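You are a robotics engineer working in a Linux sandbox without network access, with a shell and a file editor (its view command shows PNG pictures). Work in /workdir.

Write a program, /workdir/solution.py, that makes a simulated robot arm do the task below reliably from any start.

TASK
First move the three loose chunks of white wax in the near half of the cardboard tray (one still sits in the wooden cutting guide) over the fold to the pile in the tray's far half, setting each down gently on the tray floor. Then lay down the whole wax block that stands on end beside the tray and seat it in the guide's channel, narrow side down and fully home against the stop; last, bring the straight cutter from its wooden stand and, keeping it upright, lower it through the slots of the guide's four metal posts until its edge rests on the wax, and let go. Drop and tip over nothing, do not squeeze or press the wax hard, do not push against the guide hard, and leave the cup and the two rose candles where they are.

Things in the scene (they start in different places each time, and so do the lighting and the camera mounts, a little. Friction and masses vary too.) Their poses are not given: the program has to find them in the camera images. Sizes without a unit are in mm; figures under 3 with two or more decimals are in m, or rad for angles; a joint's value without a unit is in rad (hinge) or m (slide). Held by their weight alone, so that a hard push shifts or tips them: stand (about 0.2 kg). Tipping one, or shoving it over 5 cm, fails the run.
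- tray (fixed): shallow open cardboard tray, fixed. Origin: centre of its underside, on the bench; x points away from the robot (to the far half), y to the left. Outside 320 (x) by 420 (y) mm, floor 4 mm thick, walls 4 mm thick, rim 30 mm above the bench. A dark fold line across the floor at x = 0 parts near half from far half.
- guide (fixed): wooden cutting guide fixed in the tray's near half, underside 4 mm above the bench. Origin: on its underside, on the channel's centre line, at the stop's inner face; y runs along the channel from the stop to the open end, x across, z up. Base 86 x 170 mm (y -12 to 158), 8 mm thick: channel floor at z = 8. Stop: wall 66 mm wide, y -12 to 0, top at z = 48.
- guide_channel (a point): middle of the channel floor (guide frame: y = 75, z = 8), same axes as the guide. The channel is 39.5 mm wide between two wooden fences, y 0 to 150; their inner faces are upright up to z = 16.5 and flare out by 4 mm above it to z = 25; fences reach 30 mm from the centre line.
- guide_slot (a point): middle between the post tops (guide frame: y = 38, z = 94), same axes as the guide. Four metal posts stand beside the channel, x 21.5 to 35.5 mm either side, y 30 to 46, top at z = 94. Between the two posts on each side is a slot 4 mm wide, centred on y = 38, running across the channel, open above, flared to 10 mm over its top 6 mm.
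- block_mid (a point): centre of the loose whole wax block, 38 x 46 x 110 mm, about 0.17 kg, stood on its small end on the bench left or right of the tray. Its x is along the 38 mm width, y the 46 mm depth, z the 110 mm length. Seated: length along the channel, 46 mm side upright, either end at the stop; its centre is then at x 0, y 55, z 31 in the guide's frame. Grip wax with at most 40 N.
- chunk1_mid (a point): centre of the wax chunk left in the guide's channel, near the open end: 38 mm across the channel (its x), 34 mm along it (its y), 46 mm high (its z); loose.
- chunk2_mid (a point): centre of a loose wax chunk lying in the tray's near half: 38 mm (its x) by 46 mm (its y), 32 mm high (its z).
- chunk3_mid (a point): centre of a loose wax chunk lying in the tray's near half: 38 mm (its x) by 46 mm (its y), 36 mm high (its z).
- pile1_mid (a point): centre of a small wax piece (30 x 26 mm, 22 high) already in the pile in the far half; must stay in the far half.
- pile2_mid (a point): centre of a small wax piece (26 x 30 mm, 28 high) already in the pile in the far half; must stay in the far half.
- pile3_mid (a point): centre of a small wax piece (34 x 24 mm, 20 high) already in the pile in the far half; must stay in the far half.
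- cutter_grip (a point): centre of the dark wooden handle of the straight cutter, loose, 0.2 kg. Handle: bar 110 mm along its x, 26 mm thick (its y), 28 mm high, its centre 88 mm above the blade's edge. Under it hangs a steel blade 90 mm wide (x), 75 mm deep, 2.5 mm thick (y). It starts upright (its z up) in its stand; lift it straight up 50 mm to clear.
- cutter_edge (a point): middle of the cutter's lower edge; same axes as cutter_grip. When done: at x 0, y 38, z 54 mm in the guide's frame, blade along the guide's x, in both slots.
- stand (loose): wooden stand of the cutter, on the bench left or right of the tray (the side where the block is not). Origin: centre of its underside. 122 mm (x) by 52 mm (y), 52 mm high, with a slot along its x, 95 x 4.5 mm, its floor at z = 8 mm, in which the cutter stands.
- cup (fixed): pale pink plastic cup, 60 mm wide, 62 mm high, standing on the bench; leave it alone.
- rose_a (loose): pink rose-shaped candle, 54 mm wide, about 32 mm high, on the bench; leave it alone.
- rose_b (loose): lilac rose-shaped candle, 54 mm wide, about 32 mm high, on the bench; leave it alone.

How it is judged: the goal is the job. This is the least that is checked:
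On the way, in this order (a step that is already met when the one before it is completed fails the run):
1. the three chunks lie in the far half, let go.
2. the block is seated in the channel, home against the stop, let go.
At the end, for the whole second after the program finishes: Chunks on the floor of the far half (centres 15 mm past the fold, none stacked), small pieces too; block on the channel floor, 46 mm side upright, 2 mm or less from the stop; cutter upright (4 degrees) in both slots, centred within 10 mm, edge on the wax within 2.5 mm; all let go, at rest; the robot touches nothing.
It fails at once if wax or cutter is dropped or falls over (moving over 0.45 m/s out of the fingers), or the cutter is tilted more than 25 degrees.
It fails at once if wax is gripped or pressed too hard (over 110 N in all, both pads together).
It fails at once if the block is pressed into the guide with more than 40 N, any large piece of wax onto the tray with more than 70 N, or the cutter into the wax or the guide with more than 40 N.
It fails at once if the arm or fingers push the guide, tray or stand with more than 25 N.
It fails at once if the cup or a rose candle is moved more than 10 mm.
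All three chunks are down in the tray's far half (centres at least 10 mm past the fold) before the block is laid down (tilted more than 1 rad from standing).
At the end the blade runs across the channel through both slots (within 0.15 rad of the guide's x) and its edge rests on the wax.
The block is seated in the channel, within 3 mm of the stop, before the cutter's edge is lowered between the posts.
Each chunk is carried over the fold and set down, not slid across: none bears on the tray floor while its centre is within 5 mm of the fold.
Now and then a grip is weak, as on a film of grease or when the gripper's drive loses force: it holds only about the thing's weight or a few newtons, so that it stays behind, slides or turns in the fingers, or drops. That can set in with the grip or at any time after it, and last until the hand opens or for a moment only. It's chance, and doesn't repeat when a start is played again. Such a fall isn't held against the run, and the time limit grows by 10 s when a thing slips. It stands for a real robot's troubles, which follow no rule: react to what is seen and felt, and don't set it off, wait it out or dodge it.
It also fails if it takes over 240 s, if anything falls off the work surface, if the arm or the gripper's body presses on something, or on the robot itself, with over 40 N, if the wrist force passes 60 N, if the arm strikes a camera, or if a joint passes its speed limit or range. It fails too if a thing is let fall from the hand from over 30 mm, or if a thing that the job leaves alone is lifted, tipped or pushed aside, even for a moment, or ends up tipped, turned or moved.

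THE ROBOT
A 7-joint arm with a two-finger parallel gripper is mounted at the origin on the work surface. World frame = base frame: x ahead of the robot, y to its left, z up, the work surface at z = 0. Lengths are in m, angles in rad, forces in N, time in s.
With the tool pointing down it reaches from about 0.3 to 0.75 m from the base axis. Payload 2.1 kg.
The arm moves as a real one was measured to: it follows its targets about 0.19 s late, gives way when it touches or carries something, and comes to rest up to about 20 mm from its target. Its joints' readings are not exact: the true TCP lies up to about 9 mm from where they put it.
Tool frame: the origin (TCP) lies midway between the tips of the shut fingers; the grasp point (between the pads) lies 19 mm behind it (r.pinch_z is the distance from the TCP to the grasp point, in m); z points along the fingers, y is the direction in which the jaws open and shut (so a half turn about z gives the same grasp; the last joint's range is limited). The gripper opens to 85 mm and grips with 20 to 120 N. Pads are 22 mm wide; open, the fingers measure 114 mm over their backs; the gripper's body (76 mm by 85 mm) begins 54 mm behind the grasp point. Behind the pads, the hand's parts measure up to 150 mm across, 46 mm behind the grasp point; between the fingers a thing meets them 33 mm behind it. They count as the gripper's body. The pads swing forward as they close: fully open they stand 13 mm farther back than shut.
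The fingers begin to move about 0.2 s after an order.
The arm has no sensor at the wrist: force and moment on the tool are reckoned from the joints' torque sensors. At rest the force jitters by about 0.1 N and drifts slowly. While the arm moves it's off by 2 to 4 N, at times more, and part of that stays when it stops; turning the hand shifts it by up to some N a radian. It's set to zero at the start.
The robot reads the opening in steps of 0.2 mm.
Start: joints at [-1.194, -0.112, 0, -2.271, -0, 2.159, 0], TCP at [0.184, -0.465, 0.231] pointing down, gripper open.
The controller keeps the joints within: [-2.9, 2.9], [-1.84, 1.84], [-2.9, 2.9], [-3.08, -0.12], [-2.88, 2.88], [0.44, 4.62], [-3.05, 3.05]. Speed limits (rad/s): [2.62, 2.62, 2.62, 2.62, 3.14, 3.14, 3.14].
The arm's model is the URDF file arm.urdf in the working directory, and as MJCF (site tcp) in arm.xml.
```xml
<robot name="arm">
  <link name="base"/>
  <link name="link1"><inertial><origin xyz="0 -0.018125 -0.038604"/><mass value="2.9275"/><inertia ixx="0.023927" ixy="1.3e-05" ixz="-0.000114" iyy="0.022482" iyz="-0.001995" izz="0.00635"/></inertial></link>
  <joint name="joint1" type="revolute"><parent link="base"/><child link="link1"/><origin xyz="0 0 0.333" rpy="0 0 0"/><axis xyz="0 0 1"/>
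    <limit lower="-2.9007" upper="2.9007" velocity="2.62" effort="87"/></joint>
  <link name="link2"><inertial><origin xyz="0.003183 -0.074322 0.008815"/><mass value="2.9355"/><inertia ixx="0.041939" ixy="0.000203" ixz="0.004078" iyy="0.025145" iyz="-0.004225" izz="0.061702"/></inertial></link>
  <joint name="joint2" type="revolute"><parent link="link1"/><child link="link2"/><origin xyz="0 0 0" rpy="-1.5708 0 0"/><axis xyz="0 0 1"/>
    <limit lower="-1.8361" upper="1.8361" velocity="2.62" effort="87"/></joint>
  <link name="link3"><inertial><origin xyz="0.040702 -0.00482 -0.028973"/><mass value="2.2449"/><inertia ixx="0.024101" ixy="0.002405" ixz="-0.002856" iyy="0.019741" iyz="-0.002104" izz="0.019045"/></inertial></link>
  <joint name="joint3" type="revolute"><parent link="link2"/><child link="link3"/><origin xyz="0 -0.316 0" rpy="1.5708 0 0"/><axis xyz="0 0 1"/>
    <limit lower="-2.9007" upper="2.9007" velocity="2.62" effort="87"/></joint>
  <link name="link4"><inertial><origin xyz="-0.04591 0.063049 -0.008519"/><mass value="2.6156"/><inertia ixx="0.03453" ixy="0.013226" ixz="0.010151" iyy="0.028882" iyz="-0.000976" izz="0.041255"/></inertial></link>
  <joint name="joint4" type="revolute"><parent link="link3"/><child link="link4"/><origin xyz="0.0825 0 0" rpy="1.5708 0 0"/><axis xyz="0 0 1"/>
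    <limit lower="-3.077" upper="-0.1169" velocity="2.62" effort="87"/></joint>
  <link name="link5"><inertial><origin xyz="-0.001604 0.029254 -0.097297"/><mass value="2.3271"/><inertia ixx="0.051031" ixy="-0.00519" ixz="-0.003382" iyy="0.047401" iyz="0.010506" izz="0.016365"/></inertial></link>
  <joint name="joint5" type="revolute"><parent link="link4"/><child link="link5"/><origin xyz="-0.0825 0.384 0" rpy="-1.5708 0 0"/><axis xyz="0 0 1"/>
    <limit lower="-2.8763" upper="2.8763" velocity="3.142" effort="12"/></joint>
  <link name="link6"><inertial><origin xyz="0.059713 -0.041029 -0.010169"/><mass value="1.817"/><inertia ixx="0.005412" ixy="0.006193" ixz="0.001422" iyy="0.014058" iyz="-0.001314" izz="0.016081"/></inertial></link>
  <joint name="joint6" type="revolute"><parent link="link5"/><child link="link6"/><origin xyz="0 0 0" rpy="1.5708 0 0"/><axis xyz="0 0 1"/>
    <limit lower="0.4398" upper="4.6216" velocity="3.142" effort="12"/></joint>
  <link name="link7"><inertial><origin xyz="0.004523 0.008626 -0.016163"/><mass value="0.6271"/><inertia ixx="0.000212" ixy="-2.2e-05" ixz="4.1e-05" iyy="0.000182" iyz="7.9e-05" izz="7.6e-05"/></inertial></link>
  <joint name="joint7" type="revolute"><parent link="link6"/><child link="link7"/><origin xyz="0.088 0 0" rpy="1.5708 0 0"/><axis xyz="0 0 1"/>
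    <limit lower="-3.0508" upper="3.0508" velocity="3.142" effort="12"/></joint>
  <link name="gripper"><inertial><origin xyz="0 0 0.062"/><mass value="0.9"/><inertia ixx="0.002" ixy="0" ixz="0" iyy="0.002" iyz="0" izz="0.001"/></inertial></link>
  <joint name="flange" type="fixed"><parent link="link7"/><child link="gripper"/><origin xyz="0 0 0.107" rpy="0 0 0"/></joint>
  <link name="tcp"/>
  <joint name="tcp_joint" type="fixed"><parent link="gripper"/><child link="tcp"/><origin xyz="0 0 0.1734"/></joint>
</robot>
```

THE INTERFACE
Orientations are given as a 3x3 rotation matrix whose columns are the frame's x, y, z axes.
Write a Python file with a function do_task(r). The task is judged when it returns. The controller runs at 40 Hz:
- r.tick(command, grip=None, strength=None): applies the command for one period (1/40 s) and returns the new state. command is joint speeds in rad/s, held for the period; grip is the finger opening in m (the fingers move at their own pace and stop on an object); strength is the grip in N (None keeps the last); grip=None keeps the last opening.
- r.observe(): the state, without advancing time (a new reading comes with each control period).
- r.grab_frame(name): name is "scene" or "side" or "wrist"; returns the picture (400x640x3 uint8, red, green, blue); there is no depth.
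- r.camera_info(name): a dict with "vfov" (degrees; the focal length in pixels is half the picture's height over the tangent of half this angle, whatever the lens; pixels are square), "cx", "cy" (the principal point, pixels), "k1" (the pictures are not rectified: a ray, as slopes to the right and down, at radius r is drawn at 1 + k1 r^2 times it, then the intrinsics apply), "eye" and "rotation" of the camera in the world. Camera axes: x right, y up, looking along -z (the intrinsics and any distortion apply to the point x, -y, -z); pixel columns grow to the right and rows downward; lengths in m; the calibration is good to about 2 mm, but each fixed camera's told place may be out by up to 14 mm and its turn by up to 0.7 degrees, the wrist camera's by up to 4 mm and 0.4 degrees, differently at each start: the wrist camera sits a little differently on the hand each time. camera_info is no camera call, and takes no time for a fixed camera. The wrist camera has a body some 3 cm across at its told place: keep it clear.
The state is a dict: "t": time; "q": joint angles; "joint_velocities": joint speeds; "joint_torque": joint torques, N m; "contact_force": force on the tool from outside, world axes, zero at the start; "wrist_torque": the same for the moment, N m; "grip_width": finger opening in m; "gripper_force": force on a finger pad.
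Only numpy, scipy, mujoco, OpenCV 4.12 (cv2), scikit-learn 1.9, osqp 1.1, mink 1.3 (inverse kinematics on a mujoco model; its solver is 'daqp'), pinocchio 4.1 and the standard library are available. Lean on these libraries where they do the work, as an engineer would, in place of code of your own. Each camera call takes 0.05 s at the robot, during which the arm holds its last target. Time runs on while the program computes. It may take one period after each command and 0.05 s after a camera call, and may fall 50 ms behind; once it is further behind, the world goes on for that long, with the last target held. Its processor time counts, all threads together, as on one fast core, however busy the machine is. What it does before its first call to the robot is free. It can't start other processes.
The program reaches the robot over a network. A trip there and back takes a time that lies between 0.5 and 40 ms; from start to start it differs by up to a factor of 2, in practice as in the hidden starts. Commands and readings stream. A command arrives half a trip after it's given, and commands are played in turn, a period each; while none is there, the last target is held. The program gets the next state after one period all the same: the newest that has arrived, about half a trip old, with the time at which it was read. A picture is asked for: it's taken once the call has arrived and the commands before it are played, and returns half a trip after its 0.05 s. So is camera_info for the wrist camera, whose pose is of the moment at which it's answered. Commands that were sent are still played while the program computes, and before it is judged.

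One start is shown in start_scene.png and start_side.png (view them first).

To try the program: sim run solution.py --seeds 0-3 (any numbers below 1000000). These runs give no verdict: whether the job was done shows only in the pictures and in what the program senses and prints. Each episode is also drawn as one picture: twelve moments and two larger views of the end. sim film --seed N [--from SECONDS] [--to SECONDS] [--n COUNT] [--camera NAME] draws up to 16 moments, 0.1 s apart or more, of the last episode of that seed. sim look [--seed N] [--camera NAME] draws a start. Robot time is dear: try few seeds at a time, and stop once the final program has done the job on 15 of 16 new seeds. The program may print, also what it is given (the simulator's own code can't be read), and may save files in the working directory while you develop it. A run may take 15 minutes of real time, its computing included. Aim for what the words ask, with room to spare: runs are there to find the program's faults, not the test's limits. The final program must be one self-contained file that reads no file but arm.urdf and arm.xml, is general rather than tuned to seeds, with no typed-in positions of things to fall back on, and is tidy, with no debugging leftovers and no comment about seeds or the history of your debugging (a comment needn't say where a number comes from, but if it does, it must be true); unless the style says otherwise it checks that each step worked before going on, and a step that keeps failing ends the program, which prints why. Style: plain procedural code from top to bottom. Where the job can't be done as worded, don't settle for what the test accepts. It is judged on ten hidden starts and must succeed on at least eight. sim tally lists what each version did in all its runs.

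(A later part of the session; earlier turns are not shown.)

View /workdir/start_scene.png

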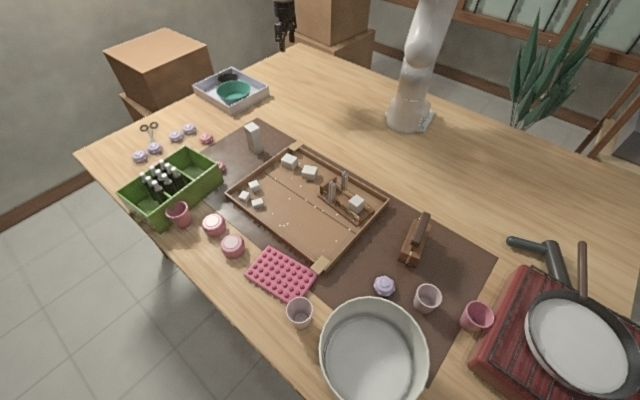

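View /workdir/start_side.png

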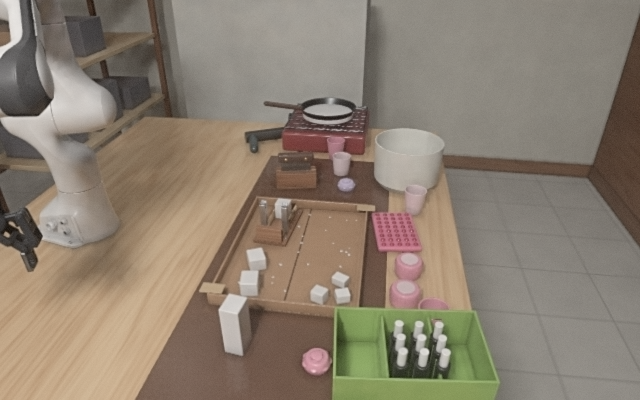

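```bash
cd /workdir; mkdir -p src; cat > src/1_head.py <<'E'
"""Clear three wax chunks, seat the wax block in the guide and set the cutter on it.

Everything is measured with the wrist camera, by fitting box models to the edges in its pictures.
A "pose" is a 4x4 matrix. A "hand" is [x, y, z, yaw, pitch] of the TCP with the jaw axis level: yaw is
the heading of the tool's x axis, pitch leans the fingers from straight down towards that heading.
A "thing" is a pair (pose, model); a model is a tuple of boxes. Units are m, rad, N and s.
"""
from collections import deque
from functools import lru_cache
from itertools import product
from types import SimpleNamespace

import cv2
import mink
import mujoco
import numpy as np
from scipy.interpolate import CubicSpline
from scipy.optimize import least_squares
from scipy.spatial import cKDTree
from scipy.spatial.transform import Rotation

# ---------------------------------------------------------------- shapes


def box(x, y, z, radius=0.0):
    """A box from its ranges in mm, as (centre, half sizes, edge radius) in m."""
    low, high = np.sort([x, y, z]).T / 1000
    return (*(low + high) / 2, *(high - low) / 2, radius / 1000)


def wax_model(size):
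    return (box(*[(-500 * s, 500 * s) for s in size], radius=1.5),)


SIDES = (-1, 1)
FLOOR = 0.004
TRAY_WALLS = (*[box((156 * s, 160 * s), (-210, 210), (0, 30)) for s in SIDES],
              *[box((-160, 160), (206 * s, 210 * s), (0, 30)) for s in SIDES])
GUIDE = (box((-43, 43), (-12, 158), (0, 8)), box((-33, 33), (-12, 0), (8, 48), 1),
         *[box((23.75 * s, 30 * s), (0, 150), (8, 25)) for s in SIDES],
         *[box((21.5 * s, 35.5 * s), y, (8, 94)) for s in SIDES for y in ((30, 36), (40, 46))])
CHANNEL_FLOOR = FLOOR + 0.008
SLOT_Y = 0.038
POST_TOP = FLOOR + 0.094
STAND = (box((-61, 61), (-26, 26), (0, 52), 1.5),)
HANDLE = (box((-55, 55), (-13, 13), (-14, 14), 7),)
CUTTER = (*HANDLE, box((-45, 45), (-1.25, 1.25), (-88, -14)))
CUTTER_IN_STAND = (*STAND, box((-55, 55), (-13, 13), (82, 110), 7))
HANDLE_IN_STAND = 0.096
HANDLE_OVER_EDGE = 0.088
HANDLE_WIDTH = 0.026
BLOCK_SIZE = (0.038, 0.046, 0.110)
BLOCK = wax_model(BLOCK_SIZE)
GUIDE_CHUNK_SIZE = (0.038, 0.034, 0.046)
LOOSE_CHUNK_SIZES = ((0.038, 0.046, 0.032), (0.038, 0.046, 0.036))

# ---------------------------------------------------------------- the arm

DT = 1 / 40
OPEN = 0.085
# Fitted to logged motions of this arm: its joint and flange impedance, dry friction and torque bias.
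JOINT_STIFFNESS = np.array([40, 30, 50, 25, 35, 25, 10.0])
JOINT_DAMPING = np.array([5.2, 7.1, 5.0, 5.6, 3.3, 2.0, 1.0])
FLANGE_STIFFNESS = np.repeat([400.0, 15.0], 3)
FLANGE_DAMPING = np.repeat([37.0, 2.0], 3)
FRICTION = np.array([0.77, 1.08, 0.77, 0.97, 0.73, 0.86, 0.45])
TORQUE_BIAS = np.array([0.15, 0.78, 0.08, -0.12, -0.06, 0.05, -0.04])
LAG_TICKS = 3
# True minus read joint angles, from a camera calibration of this arm; refined in every run.
JOINT_OFFSETS = np.array([0, 2.5, 7.3, -0.1, 18.5, -1.0, 0]) / 1000

MODEL = mujoco.MjModel.from_xml_path("arm.xml")
DATA = mujoco.MjData(MODEL)
FLANGE = MODEL.body("gripper").id
IK_STATE = mink.Configuration(MODEL)
IK_TOOL = mink.FrameTask("tcp", "site", position_cost=1.0, orientation_cost=0.3)
IK_POSTURE = mink.PostureTask(MODEL, cost=np.array([0, 0, 3, 0, 1, 0, 0]) / 1000)
IK_POSTURE.set_target(np.zeros(7))

rig = SimpleNamespace()      # the robot, its controller's memory and its camera's calibration
world = SimpleNamespace()    # where things were last seen

# ---------------------------------------------------------------- geometry


def make_pose(position=(0, 0, 0), rotvec=(0, 0, 0)):
    pose = np.eye(4)
    pose[:3, :3] = cv2.Rodrigues(np.array(rotvec, float))[0]
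    pose[:3, 3] = position
    return pose


def level_pose(x, y, z, yaw):
    return make_pose((x, y, z), (0, 0, yaw))


def apply(pose, points):
    return np.asarray(points) @ pose[:3, :3].T + pose[:3, 3]


def unapply(pose, points):
    return (np.asarray(points) - pose[:3, 3]) @ pose[:3, :3]


def heading(vector):
    return np.arctan2(vector[1], vector[0])


def wrap(angle):
    return (angle + np.pi) % (2 * np.pi) - np.pi


def grid(x, y, step):
    """Points (x, y, 0) that cover two ranges."""
    xs, ys = np.meshgrid(np.arange(x[0], x[1] + step / 2, step), np.arange(y[0], y[1] + step / 2, step))
    return np.c_[xs.ravel(), ys.ravel(), np.zeros(xs.size)]


def tool_pose(hand):
    return level_pose(*hand[:4]) @ make_pose(rotvec=(np.pi, 0, 0)) @ make_pose(rotvec=(0, hand[4], 0))


def hand_of(pose):
    yaw = wrap(heading(pose[:3, 1]) + np.pi / 2)
    fingers = pose[:3, 2]
    return np.r_[pose[:3, 3], yaw, np.arctan2(fingers[:2] @ [np.cos(yaw), np.sin(yaw)], -fingers[2])]


def at_height(hand, z):
    return np.r_[hand[:2], z, hand[3:]]


def shifted(hand, shift):
    return np.r_[hand[:3] + shift, hand[3:]]


def pad_setback(opening):
    """How far the finger tips stand behind the TCP: the pads swing on links."""
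    return 0.013 * (opening / OPEN) ** 2.5


def hand_model(opening):
    """Pads, finger links, body, wrist and camera as boxes in the tool frame."""
    half, tip = round(opening * 500), -round(pad_setback(opening) * 1000)
    parts = [box((-38, 38), (-43, 43), (-173, -73)), box((-45, 45), (-45, 45), (-280, -173))]
    for s in SIDES:
        parts += [box((-11, 11), (s * half, s * (half + 15)), (tip - 40, tip)),
                  box((-19, 19), (s * (half - 3), s * (half + 32)), (-70, tip - 40)),
                  box((-19, 19), (0, s * (63 + 0.28 * half)), (-110, -65))]
    return (*parts, box(*[(c - 20, c + 20) for c in np.round(rig.mount[:3, 3] * 1000)]))


@lru_cache(maxsize=None)
def surface_points(model):
    points = []
    for part in np.array(model):
        step = max(0.006, part[3:6].min() / 2)
        unit = np.array(list(product(*[np.linspace(-1, 1, int(2 * h / step) + 2) for h in part[3:6]])))
        points.append(part[:3] + unit[np.abs(unit).max(1) == 1] * part[3:6])
    return np.vstack(points)


def gap(points, things):
    """The least distance from the points to any of the things, up to 5 cm."""
    least = 0.05
    for pose, model in things:
        local = unapply(pose, points)
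        for part in np.array(model):
            outside = np.maximum(np.abs(local - part[:3]) - part[3:6], 0)
            least = min(least, np.sqrt(np.einsum("ij,ij->i", outside, outside).min()))
    return least


def hand_gap(hand, opening, things, load=None):
    """Clearance of the hand, and of a thing held in it (posed in the tool frame), from the things."""
    points = surface_points(hand_model(opening))
    if load:
        points = np.vstack([points, apply(load[0], surface_points(load[1]))])
    points = apply(tool_pose(hand), points)
    return gap(points[points[:, 2] < max(0.16, points[:, 2].min() + 0.01)], things)


def forward(q):
    DATA.qpos[:] = q
    mujoco.mj_kinematics(MODEL, DATA)
    pose = np.eye(4)
    pose[:3, :3], pose[:3, 3] = DATA.site_xmat[0].reshape(3, 3), DATA.site_xpos[0]
    return pose


def inverse(hand, q):
    """Joint angles for the hand, found from nearby ones; None if it is out of reach."""
    goal = tool_pose(hand)
    IK_TOOL.set_target(mink.SE3.from_matrix(goal))
    IK_STATE.update(q)
    for _ in range(25):
        step = mink.solve_ik(IK_STATE, [IK_TOOL, IK_POSTURE], 1.0, "daqp", damping=1e-6, limits=[])
        size = np.abs(step).max()
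        IK_STATE.integrate_inplace(step, min(1.0, 0.2 / max(size, 1e-9)))
        if size < 2e-3:
            break
    q = IK_STATE.q
    in_range = np.all((q > MODEL.jnt_range[:, 0] + 0.06) & (q < MODEL.jnt_range[:, 1] - 0.06))
    return q if in_range and np.abs(forward(q) - goal).max() < 1e-3 else None


def joint_path(start, goal, q):
    """Joint angles along the straight line between two hands; None if the arm can't follow it."""
    span = max(np.linalg.norm(goal[:3] - start[:3]) / 0.03, np.abs(goal[3:] - start[3:]).max() / 0.12)
    path = [q]
    for hand in np.linspace(start, goal, int(span) + 3)[1:]:
        q = inverse(hand, path[-1])
        if q is None or np.abs(q - path[-1]).max() > 0.7:
            return None
        path.append(q)
    return np.array(path)


E
cat > src/3_vision.py <<'E'
# ---------------------------------------------------------------- seeing


def make_view(image, reading, opening):
    """A wrist picture with the joint readings it was taken at, and where the hand hides the scene."""
    view = SimpleNamespace(image=image, reading=reading, smooth=cv2.GaussianBlur(np.float32(image), (0, 0), 0.7),
                           edge_maps=None)
    hidden = np.ones(image.shape[:2], np.uint8)
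    hidden[4:-14, 4:-4] = 0
    for part in hand_model(opening)[2:-1]:
        corners = np.array(part[:3]) + np.array(list(product(SIDES, repeat=3))) * part[3:6]
        corners[:, 2] = np.maximum(corners[:, 2], -0.07)
        cv2.fillConvexPoly(hidden, cv2.convexHull(np.int32(project(rig.mount, corners))), 1)
    view.free = cv2.dilate(hidden, np.ones((9, 9), np.uint8)) == 0
    red, green, blue = cv2.split(view.smooth)
    view.white = (np.minimum(green, blue) > 0.86 * red) & (np.maximum(green, blue) < 1.08 * red) & (red > 120)
    return view


def camera_pose(view):
    return forward(view.reading + rig.offsets) @ rig.mount


def project(camera, points):
    local = unapply(camera, points)
    slopes = local[..., :2] * [1, -1] / np.maximum(-local[..., 2:], 1e-3)
    square = np.minimum(slopes[..., :1] ** 2 + slopes[..., 1:] ** 2, 2.0)
    return slopes * (1 + rig.k1 * square) * rig.focal + rig.centre


def pixel_rays(pixels):
    drawn = slopes = (pixels - rig.centre) / rig.focal
    for _ in range(8):
        slopes = drawn / (1 + rig.k1 * (slopes ** 2).sum(1, keepdims=True))
    return np.c_[slopes * [1, -1], -np.ones(len(slopes))]


def pixel_index(view, pixels):
    """Rows and columns of the pixels; those outside the picture go to its border, which is not free."""
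    rows, columns = view.free.shape
    return (np.clip(pixels[..., 1] + 0.5, 0, rows - 1).astype(int),
            np.clip(pixels[..., 0] + 0.5, 0, columns - 1).astype(int))


def crumb_pixels(view):
    """Centres of the small pale specks on a plain brown ground."""
    ground = np.float32(cv2.medianBlur(view.image, 21))
    paler = view.image[..., 2] - ground[..., 2]
    found = []
    for x, y, w, h, area in cv2.connectedComponentsWithStats(np.uint8(paler > 35))[2][1:]:
        if not (5 <= area < 130 and max(w, h) < 15 and area > 0.4 * w * h and view.free[y:y + h, x:x + w].all()):
            continue
        red, _, blue = ground[y + h // 2, x + w // 2]
        patch = paler[y - 3:y + h + 3, x - 3:x + w + 3]
        if red > max(90, 1.25 * blue) and np.abs(np.r_[patch[0], patch[-1], patch[:, 0], patch[:, -1]]).max() < 22:
            moments = cv2.moments(np.clip(patch - 12, 0, 40))
            found.append([x - 3 + moments["m10"] / moments["m00"], y - 3 + moments["m01"] / moments["m00"]])
    return np.reshape(found, (-1, 2))


def calibrate(views):
    """Refine the camera's mount and the joint offsets until all views agree on the tray's wax crumbs."""
    rays = [pixel_rays(crumb_pixels(view)) for view in views]
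    owner = np.repeat(np.arange(len(views)), [len(r) for r in rays])
    spread = np.r_[[0.003] * 3, [0.005] * 3, 1e-5, [0.0015] * 5, 1e-5]

    def crumbs(change):
        mount = rig.mount @ make_pose(change[:3], change[3:6])
        places = []
        for view, ray in zip(views, rays):
            camera = forward(view.reading + rig.offsets + change[6:]) @ mount
            ray = ray @ camera[:3, :3].T
            places.append(camera[:2, 3] + ray[:, :2] * (FLOOR + 0.0007 - camera[2, 3]) / ray[:, 2:])
        return np.vstack(places)

    def misfit(scaled):
        places = crumbs(scaled * spread)
        return np.r_[(places[pairs[:, 0]] - places[pairs[:, 1]]).ravel() * 1000, 0.3 * scaled]

    scaled = np.zeros(len(spread))
    for reach in (0.010, 0.004, 0.0015):
        pairs = cKDTree(crumbs(scaled * spread)).query_pairs(reach, output_type="ndarray")
        pairs = pairs[owner[pairs[:, 0]] != owner[pairs[:, 1]]]
        if len(pairs) < 25:
            raise RuntimeError("too few marks on the tray floor to calibrate the wrist camera")
        scaled = least_squares(misfit, scaled, loss="soft_l1", f_scale=0.3, max_nfev=15).x
    left = np.median(np.abs(misfit(scaled)[:-len(spread)]))
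    change = scaled * spread
    rig.mount = rig.mount @ make_pose(change[:3], change[3:6])
    rig.offsets = rig.offsets + change[6:]
    return len(pairs), left


@lru_cache(maxsize=None)
def edge_samples(model, spacing):
    """Points along every edge's rounding axis: place, direction, both face normals, radius, box number."""
    rows = []
    axes = np.eye(3)
    for number, part in enumerate(np.array(model)):
        core = part[3:6] - part[6]
        for along, a, b in product(range(3), SIDES, SIDES):
            first, second = a * axes[along - 1], b * axes[along - 2]
            count = int(round(2 * core[along] / spacing))
            for share in (np.arange(count) + 0.5) / max(count, 1) * 2 - 1:
                place = part[:3] + (first + second + share * axes[along]) * core
                rows.append(np.r_[place, axes[along], first, second, part[6], number])
    return np.split(np.array(rows), [3, 6, 9, 12, 13], axis=1)


def blocked(points, eye, model):
    """For each point and each box: does the box lie between the point and the eye?"""
    parts = np.array(model)
    half = parts[:, 3:6] - 0.0004
    step = 1 / (eye - points + 1e-12)[:, None]
    a, b = (parts[:, :3] - half - points[:, None]) * step, (parts[:, :3] + half - points[:, None]) * step
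    return np.maximum(np.minimum(a, b).max(2), 0) < np.maximum(a, b).min(2)


def visible_edges(pose, model, camera, spacing, others=()):
    """Points on the model's edges that the camera sees, in the model's frame, and their normals in the picture."""
    place, along, first, second, radius, number = edge_samples(model, spacing)
    eye = unapply(pose, camera[:3, 3])
    sight = eye - place
    a, b = (sight * first).sum(1, keepdims=True), (sight * second).sum(1, keepdims=True)
    crease = (a > 0) & (b > 0)
    outward = np.where(crease, first + second, first * np.abs(b) + second * np.abs(a))
    points = place + radius * outward / (np.linalg.norm(outward, axis=1, keepdims=True) + 1e-12)
    keep = (((a > 0) | (b > 0)) & ~(crease & (radius > 0.003)))[:, 0]
    if len(model) > 1:
        keep &= ~(blocked(points, eye, model) & (number != np.arange(len(model)))).any(1)
    for other_pose, other in others:
        keep &= ~blocked(unapply(other_pose, apply(pose, points)), unapply(other_pose, camera[:3, 3]), other).any(1)
    points, along = points[keep], along[keep]
    run = project(camera, apply(pose, points + 0.001 * along)) - project(camera, apply(pose, points))
    return points, run[:, ::-1] * [1, -1] / (np.linalg.norm(run, axis=1, keepdims=True) + 1e-12)


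def edge_maps(view):
    """For eight directions, how much more of an edge each pixel is than its surroundings."""
    if view.edge_maps is None:
        gx, gy = (cv2.Sobel(view.smooth, -1, dx, 1 - dx, scale=1 / 8) for dx in (1, 0))
        xx, xy, yy = (cv2.transform(u * v, np.ones((1, 3))) for u, v in ((gx, gx), (gx, gy), (gy, gy)))
        maps = []
        for angle in np.arange(8) * np.pi / 8:
            c, s = float(np.cos(angle)), float(np.sin(angle))
            across = c * c * xx + 2 * c * s * xy + s * s * yy
            strength = np.sqrt(np.maximum(3 * across - 2 * (xx + yy), 0))
            strength = cv2.GaussianBlur(strength / (strength + 12), (0, 0), 1.5)
            maps.append((strength - cv2.blur(strength, (21, 21))) * view.free)
        view.edge_maps = np.array(maps)
    return view.edge_maps


def search(views, model, turns, places, spacing, count, tile=0.06):
    """The poses, out of all turns at all places, whose edges best meet those in the views."""
    tiles = np.unique(np.floor(places / tile), axis=0, return_inverse=True)[1].ravel()
    cameras = [camera_pose(view) for view in views]
    ranked = []
    for number, turn in product(range(tiles.max() + 1), turns):
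        group = places[tiles == number]
        middle = make_pose(group.mean(0)) @ turn
        score, total = np.zeros(len(group)), 0
        for view, camera in zip(views, cameras):
            points, normals = visible_edges(middle, model, camera, spacing)
            pixels = project(camera, group[:, None] + apply(turn, points))
            bins = np.round(np.arctan2(normals[:, 1], normals[:, 0]) * 8 / np.pi).astype(int) % 8
            score += edge_maps(view)[(bins, *pixel_index(view, pixels))].sum(1)
            total += len(points)
        ranked.append((score.max() / max(total, 1) ** 0.5, make_pose(group[score.argmax()]) @ turn))
    return [pose for _, pose in sorted(ranked, key=lambda entry: -entry[0])[:count]]


def match_edges(view, camera, thing, others, reach, spacing):
    """Pair the thing's visible edge points with the picture's edges, looking along their normals."""
    points, normals = visible_edges(*thing, camera, spacing, others)
    pixels = project(camera, apply(thing[0], points))
    seen = view.free[pixel_index(view, pixels)]
    points, normals, pixels = points[seen], normals[seen], pixels[seen]
    if not len(points):
        return points, normals, pixels, np.zeros(0), np.zeros(0, bool)
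    steps = np.arange(-reach - 1, reach + 1.25, 0.5)
    line = pixels[:, None] + steps[:, None] * normals[:, None]
    beside = (normals[:, ::-1] * [1, -1])[:, None]
    profile = sum(cv2.remap(view.smooth, np.float32(line + k * beside), None, cv2.INTER_LINEAR) for k in (-2, 0, 2)) / 3
    slope = np.linalg.norm(profile[:, 2:] - profile[:, :-2], axis=2)
    peaks = (slope[:, 1:-1] >= slope[:, :-2]) & (slope[:, 1:-1] > slope[:, 2:]) & (slope[:, 1:-1] > 4)
    best = (peaks * slope[:, 1:-1] * np.exp(-(steps[2:-2] / reach) ** 2)).argmax(1)
    rows = np.arange(len(points))
    before, top, after = (slope[rows, best + k] for k in range(3))
    offset = steps[best + 2] + 0.25 * (after - before) / np.maximum(2 * top - before - after, 1e-6)
    return points, normals, pixels + offset[:, None] * normals, offset, peaks[rows, best]


def fit(views, pose, model, free, others=(), reaches=(5, 3, 2), spacing=0.004):
    """Refine a pose along its free axes (rows of shift and turn, in its own frame).

    Returns the pose and the share of its visible edges that then lie on edges of the pictures.
    """
    cameras = [camera_pose(view) for view in views]

    def moved(amounts):
        change = amounts @ free
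        return pose @ make_pose(change[:3] / 1000, change[3:] / 50)

    def misfit(amounts):
        trial = moved(amounts)
        errors = [((project(camera, apply(trial, points[hit])) - pixels[hit]) * normals[hit]).sum(1)
                  for camera, (points, normals, pixels, _, hit) in zip(cameras, matches)]
        return np.concatenate([*errors, 0.05 * amounts])

    for reach in reaches:
        matches = [match_edges(v, c, (pose, model), others, reach, spacing) for v, c in zip(views, cameras)]
        pose = moved(least_squares(misfit, np.zeros(len(free)), loss="cauchy", f_scale=reach / 4, max_nfev=8).x)
    matches = [match_edges(v, c, (pose, model), others, 2, spacing) for v, c in zip(views, cameras)]
    on_edge = np.concatenate([hit & (np.abs(offset) < 1.1) for *_, offset, hit in matches])
    return pose, on_edge.sum() / max(len(on_edge), 0.5 * len(edge_samples(model, spacing)[0]) / len(model))


def level_axes(pose):
    """The free axes of a thing that lies on a level surface."""
    return np.kron(np.eye(2), pose[:3, :3])[[0, 1, 5]]


def best_fit(views, poses, model, others=(), spacing=0.004):
    fits = [fit(views, pose, model, level_axes(pose), others, spacing=spacing) for pose in poses]
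    return max(fits, key=lambda entry: entry[1], default=(None, 0.0))


def yaw_turns(yaws):
    return [level_pose(0, 0, 0, yaw) for yaw in yaws]


def white_places(views, places):
    """Which of the points look white in every view that shows them, and in at least one."""
    shown, spoilt = np.zeros(len(places), bool), np.zeros(len(places), bool)
    for view in views:
        index = pixel_index(view, project(camera_pose(view), places))
        shown |= view.free[index]
        spoilt |= view.free[index] & ~view.white[index]
    return shown & ~spoilt


def find_wax(views, size, places, others, lyings=(np.eye(4),)):
    """The best pose and its quality for a piece of wax over the places, resting in one of the given ways."""
    model, poses = wax_model(size), []
    for lying in lyings:
        half = np.abs(lying[2, :3]) @ size / 2
        centres = places + [0, 0, half]
        for offset in ((0, 0), (0.009, 0), (-0.009, 0), (0, 0.009), (0, -0.009)):
            centres = centres[white_places(views, centres + [*offset, half])]
        if len(centres):
            turns = [turn @ lying for turn in yaw_turns(np.arange(0, np.pi, np.pi / 20))]
            poses += search(views, model, turns, centres, 0.009, 4)
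    return best_fit(views, poses, model, others)


def find_tray(view):
    places = grid((0.35, 0.70), (-0.15, 0.15), 0.006)
    poses = search([view], TRAY_WALLS, yaw_turns(np.arange(-0.3, 0.31, 0.025)), places, 0.06, 3, tile=1.0)
    return best_fit([view], poses, TRAY_WALLS, spacing=0.012)


def find_guide(views):
    """The guide lies along the tray's near half, either way round."""
    poses = []
    for side in SIDES:
        places = apply(world.tray, grid((-0.115, -0.045), np.array([-0.13, 0.13]) - side * 0.073, 0.003))
        yaws = heading(side * world.tray[:3, 0]) + np.arange(-0.32, 0.33, 0.04)
        poses += search(views[:1], GUIDE, yaw_turns(yaws), places + [0, 0, FLOOR], 0.022, 2, tile=0.15)
    return best_fit(views, poses, GUIDE, spacing=0.008)


def bench_places(side, step):
    return apply(world.tray, grid((-0.2, 0.1), np.sort(side * np.array([0.24, 0.46])), step))


def find_stand(views, side):
    turns = yaw_turns(np.arange(-np.pi / 2, np.pi / 2, np.pi / 36))
    poses = search(views, CUTTER_IN_STAND, turns, bench_places(side, 0.005), 0.03, 5, tile=0.2)
    return best_fit(views, poses, CUTTER_IN_STAND)


def find_pile(views):
    """Boxes around whatever wax lies in the tray's far half."""
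    step = 0.002
    places = grid((0, 0.154), (-0.204, 0.204), step)
    taken = white_places(views, apply(world.tray, places + [0, 0, FLOOR + 0.018]))
    taken = np.uint8(taken).reshape(len(np.unique(places[:, 1])), -1)
    taken = cv2.morphologyEx(taken, cv2.MORPH_OPEN, np.ones((6, 6), np.uint8))
    pile = []
    for outline in cv2.findContours(taken, cv2.RETR_EXTERNAL, cv2.CHAIN_APPROX_SIMPLE)[0]:
        centre, size, angle = cv2.minAreaRect(outline)
        pose = level_pose(*(places[0, :2] + np.array(centre) * step), FLOOR + 0.014, np.radians(angle))
        pile.append((world.tray @ pose, wax_model((*(np.array(size) * step + 0.006), 0.028))))
    return pile


E
cat > dv.py <<'E'
import numpy as np,cv2,pickle,time,sys
np.set_printoptions(precision=4,suppress=True,linewidth=170)
def draw(S,view,things,sc=1):
    im=cv2.resize(view.image[...,::-1].copy(),None,fx=sc,fy=sc,interpolation=cv2.INTER_CUBIC); cam=S.camera_pose(view)
    for c in cv2.findContours(cv2.resize(np.uint8(view.free),None,fx=sc,fy=sc),0,1)[0]: cv2.polylines(im,[c],True,(255,0,0))
    for pose,model in things:
        if pose is None: continue
        p,n=S.visible_edges(pose,model,cam,.003/sc**.5); px=S.project(cam,S.apply(pose,p))
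        for u in (px+.5)*sc-.5:
            if 0<=u[0]<640*sc-1 and 0<=u[1]<400*sc-1: im[int(u[1]+.5),int(u[0]+.5)]=(0,255,0)
    return im
def sheet(ims,fn,n=3):
    ims=list(ims)
    while len(ims)%n: ims.append(ims[0]*0)
    cv2.imwrite(fn,np.vstack([np.hstack(ims[i:i+n]) for i in range(0,len(ims),n)]))
E
cat src/1_head.py src/3_vision.py > sv.py
cat > t1.py <<'E'
from dv import *; import sv as S
rig,world=S.rig,S.world
ims=[]
for f in ['ex2_2','ex2_3','ex2_4']:
    log,sh,fx=pickle.load(open(f'd/{f}.pkl','rb')); ci=sh[0][1]
    cam=np.eye(4);cam[:3,:3]=ci['rotation'];cam[:3,3]=ci['eye']; M0=np.linalg.inv(S.forward(sh[0][2]['q']))@cam
    rig.mount=M0; rig.offsets=S.JOINT_OFFSETS; rig.k1=ci['k1'];rig.focal=200/np.tan(np.radians(ci['vfov'])/2);rig.centre=np.array([ci['cx'],ci['cy']])
    V=[S.make_view(s[0],s[2]['q'],.085) for s in sh]
    def T(n,f,*a):
        t=time.process_time(); o=f(*a); 
        if isinstance(o,tuple) and np.ndim(o[0])==2: print(n,o[0][:3,3],round(S.heading(o[0][:3,0]),4),'q %.2f'%o[1],'t %.2f'%(time.process_time()-t))
        else: print(n,o if n=='cal' else '',time.process_time()-t)
        return o
    world.tray,_=T('tray',S.find_tray,V[1])
    for sub in [range(18),[1,3,7,10,12,13],[1,3,7,11,13],[1,3,6,7,13]]:
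        rig.mount=M0; rig.offsets=S.JOINT_OFFSETS
        T('cal',S.calibrate,[V[i] for i in sub]); print('   ',(rig.mount[:3,3]-M0[:3,3])*1e3,S.Rotation.from_matrix(rig.mount[:3,:3]@M0[:3,:3].T).as_rotvec()*1e3,rig.offsets*1e3)
    world.tray,_=T('tray',S.best_fit,[V[1],V[3],V[13]],[world.tray],S.TRAY_WALLS,(),.012)
    g,_=T('guide',S.find_guide,[V[1],V[3],V[7]])
    c1,_=T('c1',S.find_wax,[V[3],V[6]],S.GUIDE_CHUNK_SIZE,S.apply(g,S.grid((-.003,.003),(.05,.15),.003)+[0,0,.008]),[(g,S.GUIDE)])
    th=[(world.tray,S.TRAY_WALLS),(g,S.GUIDE),(c1,S.wax_model(S.GUIDE_CHUNK_SIZE))]
    for i in (3,6,7,8,9,10): g2,q=S.fit([V[i]],g,S.GUIDE,S.level_axes(g),th[2:]); print('   ',i,S.unapply(g,S.apply(g2,[0,.04,0]))*1e3,(S.heading(g2[:3,0])-S.heading(g[:3,0]))*1e3,q)
    print('  guide in tray',S.unapply(world.tray,S.apply(g,[[0,0,0],[0,.158,0]])),'c1',S.unapply(g,c1[:3,3]))
    pl=S.apply(world.tray,S.grid((-.14,-.01),(-.19,.19),.003)+[0,0,.004]); pl=pl[np.linalg.norm(pl[:,:2]-c1[:2,3],axis=1)>.05]
    for sz in S.LOOSE_CHUNK_SIZES:
        c,_=T('c',S.find_wax,[V[1],V[12]],sz,pl,th); th.append((c,S.wax_model(sz)))
    for side,vs in ((-1,[V[0],V[14]]),(1,[V[2],V[16]])):
        b,q=T('block',S.find_wax,vs,S.BLOCK_SIZE,S.bench_places(side,.003),()); s,q2=T('stand',S.find_stand,vs,side)
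        th.append((b,S.BLOCK) if q>q2 else (s,S.CUTTER_IN_STAND))
    th+=T('pile',S.find_pile,[V[4],V[13]])
    ims+=[draw(S,V[i],th) for i in (1,3,7,13,14,16)]
sheet(ims,'m0.png')
E
OMP_NUM_THREADS=1 python t1.py
```

View /workdir/m0.png

```text
tray [ 0.5757 -0.007   0.    ] -0.0409 q 0.78 t 0.88
cal (395, np.float64(0.11210048395010608)) 0.6631288930000001
    [-3.6699  1.6372 -1.5736] [-2.1007  0.6652 -1.162 ] [-0.      2.4997  7.419  -0.0448 18.5022 -1.0437  0.    ]
cal (85, np.float64(0.0789908641286724)) 0.22446402500000007
    [-3.7123  1.7181 -1.7985] [-2.0062  0.7152 -1.2803] [-0.      2.6381  7.3983 -0.345  18.65   -0.8691 -0.    ]
cal (51, np.float64(0.06642559148933858)) 0.25312977400000003
    [-3.8266  1.9895 -1.6097] [-1.5236  0.9184 -1.4808] [ 0.      2.7509  7.9819  0.0144 18.7021 -1.0319 -0.    ]
cal (61, np.float64(0.08510258912242108)) 0.202220203
    [-3.8354  1.7779 -1.7772] [-1.7922  0.973  -1.0963] [-0.      2.9876  7.5    -0.1669 18.6555 -0.9072 -0.    ]
tray [ 0.576  -0.0101  0.    ] -0.041 q 0.86 t 0.06
guide [0.491  0.0216 0.004 ] -0.183 q 0.74 t 1.54
c1 [0.5124 0.1402 0.035 ] 2.9588 q 0.83 t 0.25
    3 [-0.1896 39.9626  0.    ] -1.8929871150123179 0.8372434017595308
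    6 [ 0.2112 40.0816  0.    ] -0.8135979389990722 0.7718446601941747
    7 [ 0.139  39.8014  0.    ] 2.8687166329895986 0.7545271629778671
    8 [ 0.1642 39.8408  0.    ] 3.1879444227841116 0.7002012072434608
    9 [ 0.1198 40.0927  0.    ] -1.0065440426346162 0.751412429378531
    10 [-0.2426 40.2508  0.    ] 2.135127217848032 0.7752808988764045
  guide in tray [[-0.0863  0.0282  0.004 ]
 [-0.0639  0.1847  0.004 ]] c1 [-0.0005  0.1206  0.031 ]
c [ 0.473  -0.1652  0.02  ] 2.9793 q 0.93 t 0.21
c [ 0.4725 -0.1643  0.022 ] 2.9735 q 0.90 t 0.23
block [ 0.4928 -0.3224  0.055 ] 2.889 q 0.99 t 0.27
stand [ 0.568  -0.3354  0.    ] -0.1792 q 0.34 t 0.96
block [0.5946 0.3187 0.055 ] 1.8323 q 0.39 t 0.29
stand [0.4863 0.3281 0.    ] 0.1102 q 0.82 t 0.87
pile  0.005384448999999236
tray [ 0.5709 -0.0139  0.    ] 0.0095 q 0.86 t 0.89
cal (414, np.float64(0.10683266107234385)) 0.632666325999999
    [-0.0438  1.7537  0.2915] [ 4.1981 -1.6833  1.6775] [ 0.      2.6391  7.1306  0.0751 18.5715 -1.0288  0.    ]
cal (80, np.float64(0.09133717046300172)) 0.20145084100000155
    [0.0289 1.7616 0.0868] [ 4.3935 -1.808   2.213 ] [ 0.      3.0434  6.3953 -0.0484 18.4274 -0.7492  0.    ]
cal (49, np.float64(0.09292222529224542)) 0.21882671400000042
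    [-0.1494  1.9289  0.2824] [ 4.3054 -1.7606  1.7631] [ 0.      3.2191  7.2113  0.6541 18.9218 -0.9331  0.    ]
cal (57, np.float64(0.08628314593672748)) 0.25309319299999977
    [-0.2032  1.7088  0.0487] [ 4.0202 -1.63    1.8792] [ 0.      3.6049  6.9376  0.338  18.9027 -0.8979  0.    ]
tray [ 0.5698 -0.0134  0.    ] 0.0077 q 0.82 t 0.05
guide [0.4809 0.007  0.004 ] -0.1037 q 0.79 t 1.48
c1 [0.4922 0.1186 0.035 ] 3.0399 q 0.89 t 0.24
    3 [ 0.04   39.9969  0.    ] 0.4712798165023985 0.8396094839609484
    6 [-0.3076 39.2837  0.    ] -0.5674204407538769 0.735632183908046
    7 [-0.1436 40.237   0.    ] 0.8792769045558313 0.7985781990521327
    8 [ 0.2898 39.676   0.    ] 6.017628665326138 0.7030567685589519
    9 [ 0.2109 39.941   0.    ] 1.1390189120843859 0.8269230769230769
    10 [ 0.1192 40.1555  0.    ] 0.534208886166912 0.7892234548335975
  guide in tray [[-0.0888  0.0211  0.004 ]
 [-0.0712  0.1781  0.004 ]] c1 [-0.0003  0.1122  0.031 ]
c [ 0.4872 -0.1713  0.02  ] -0.1347 q 0.86 t 0.21
c [ 0.4866 -0.1704  0.022 ] 3.0114 q 0.83 t 0.19
block [ 0.493 -0.324  0.055] -3.1382 q 0.95 t 0.24
stand [ 0.5522 -0.3252  0.    ] 0.0413 q 0.28 t 0.81
block [0.6034 0.3184 0.055 ] 1.9564 q 0.39 t 0.24
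stand [0.5136 0.3205 0.    ] 0.3663 q 0.67 t 0.72
pile  0.004974735000001118
tray [0.5825 0.0029 0.    ] -0.0366 q 0.84 t 0.70
cal (379, np.float64(0.11691883458100905)) 0.5184555260000003
    [ 0.2619  1.2823 -4.4722] [ 2.6284 -1.5848  5.2016] [-0.      2.5493  7.3134 -0.1987 18.5295 -1.089   0.    ]
cal (87, np.float64(0.08976003417918155)) 0.21389892399999866
    [ 0.2642  1.3114 -4.5221] [ 2.3203 -1.7239  4.8436] [-0.      2.475   7.5648 -0.1165 18.9407 -1.1     0.    ]
cal (48, np.float64(0.0957747110227336)) 0.19406867100000014
    [ 0.2217  1.6057 -4.3632] [ 3.0556 -1.829   5.0155] [-0.      2.7283  7.8894  0.5804 18.9035 -1.0842  0.    ]
cal (59, np.float64(0.0954164675214253)) 0.2188751379999978
    [ 0.0607  1.4354 -4.6071] [ 2.8009 -1.0835  4.9688] [-0.      3.4234  7.6695  0.158  18.8501 -1.4595  0.    ]
tray [0.5816 0.0009 0.    ] -0.041 q 0.83 t 0.06
guide [0.5    0.0236 0.004 ] -0.1488 q 0.74 t 1.19
c1 [0.5168 0.1398 0.035 ] 2.9898 q 0.88 t 0.19
    3 [-0.1024 39.9037  0.    ] 0.5169950310007221 0.7339181286549707
    6 [ 0.2908 40.0945  0.    ] 4.140561493412576 0.7785087719298246
    7 [-0.0391 40.1635  0.    ] 3.2094592407756197 0.7680311890838206
    8 [ 0.1825 40.1714  0.    ] 2.6488105417019625 0.7323651452282157
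    9 [ 0.1797 40.0822  0.    ] 3.2965529243568215 0.717663421418637
    10 [-0.283  40.3776  0.    ] 4.8570995141983815 0.7388535031847133
  guide in tray [[-0.0824  0.0194  0.004 ]
 [-0.0654  0.1765  0.004 ]] c1 [-0.0006  0.1174  0.031 ]
c [ 0.4842 -0.1508  0.02  ] 0.098 q 0.91 t 0.26
c [ 0.4835 -0.1504  0.022 ] 0.091 q 0.89 t 0.16
block  0.0020896699999966017
stand [ 0.4928 -0.3201  0.    ] -0.1031 q 0.86 t 0.90
block [0.5099 0.3267 0.055 ] 3.1004 q 0.88 t 0.29
stand [0.6101 0.2799 0.    ] -0.0125 q 0.36 t 0.88
pile  0.0031225060000004135
```

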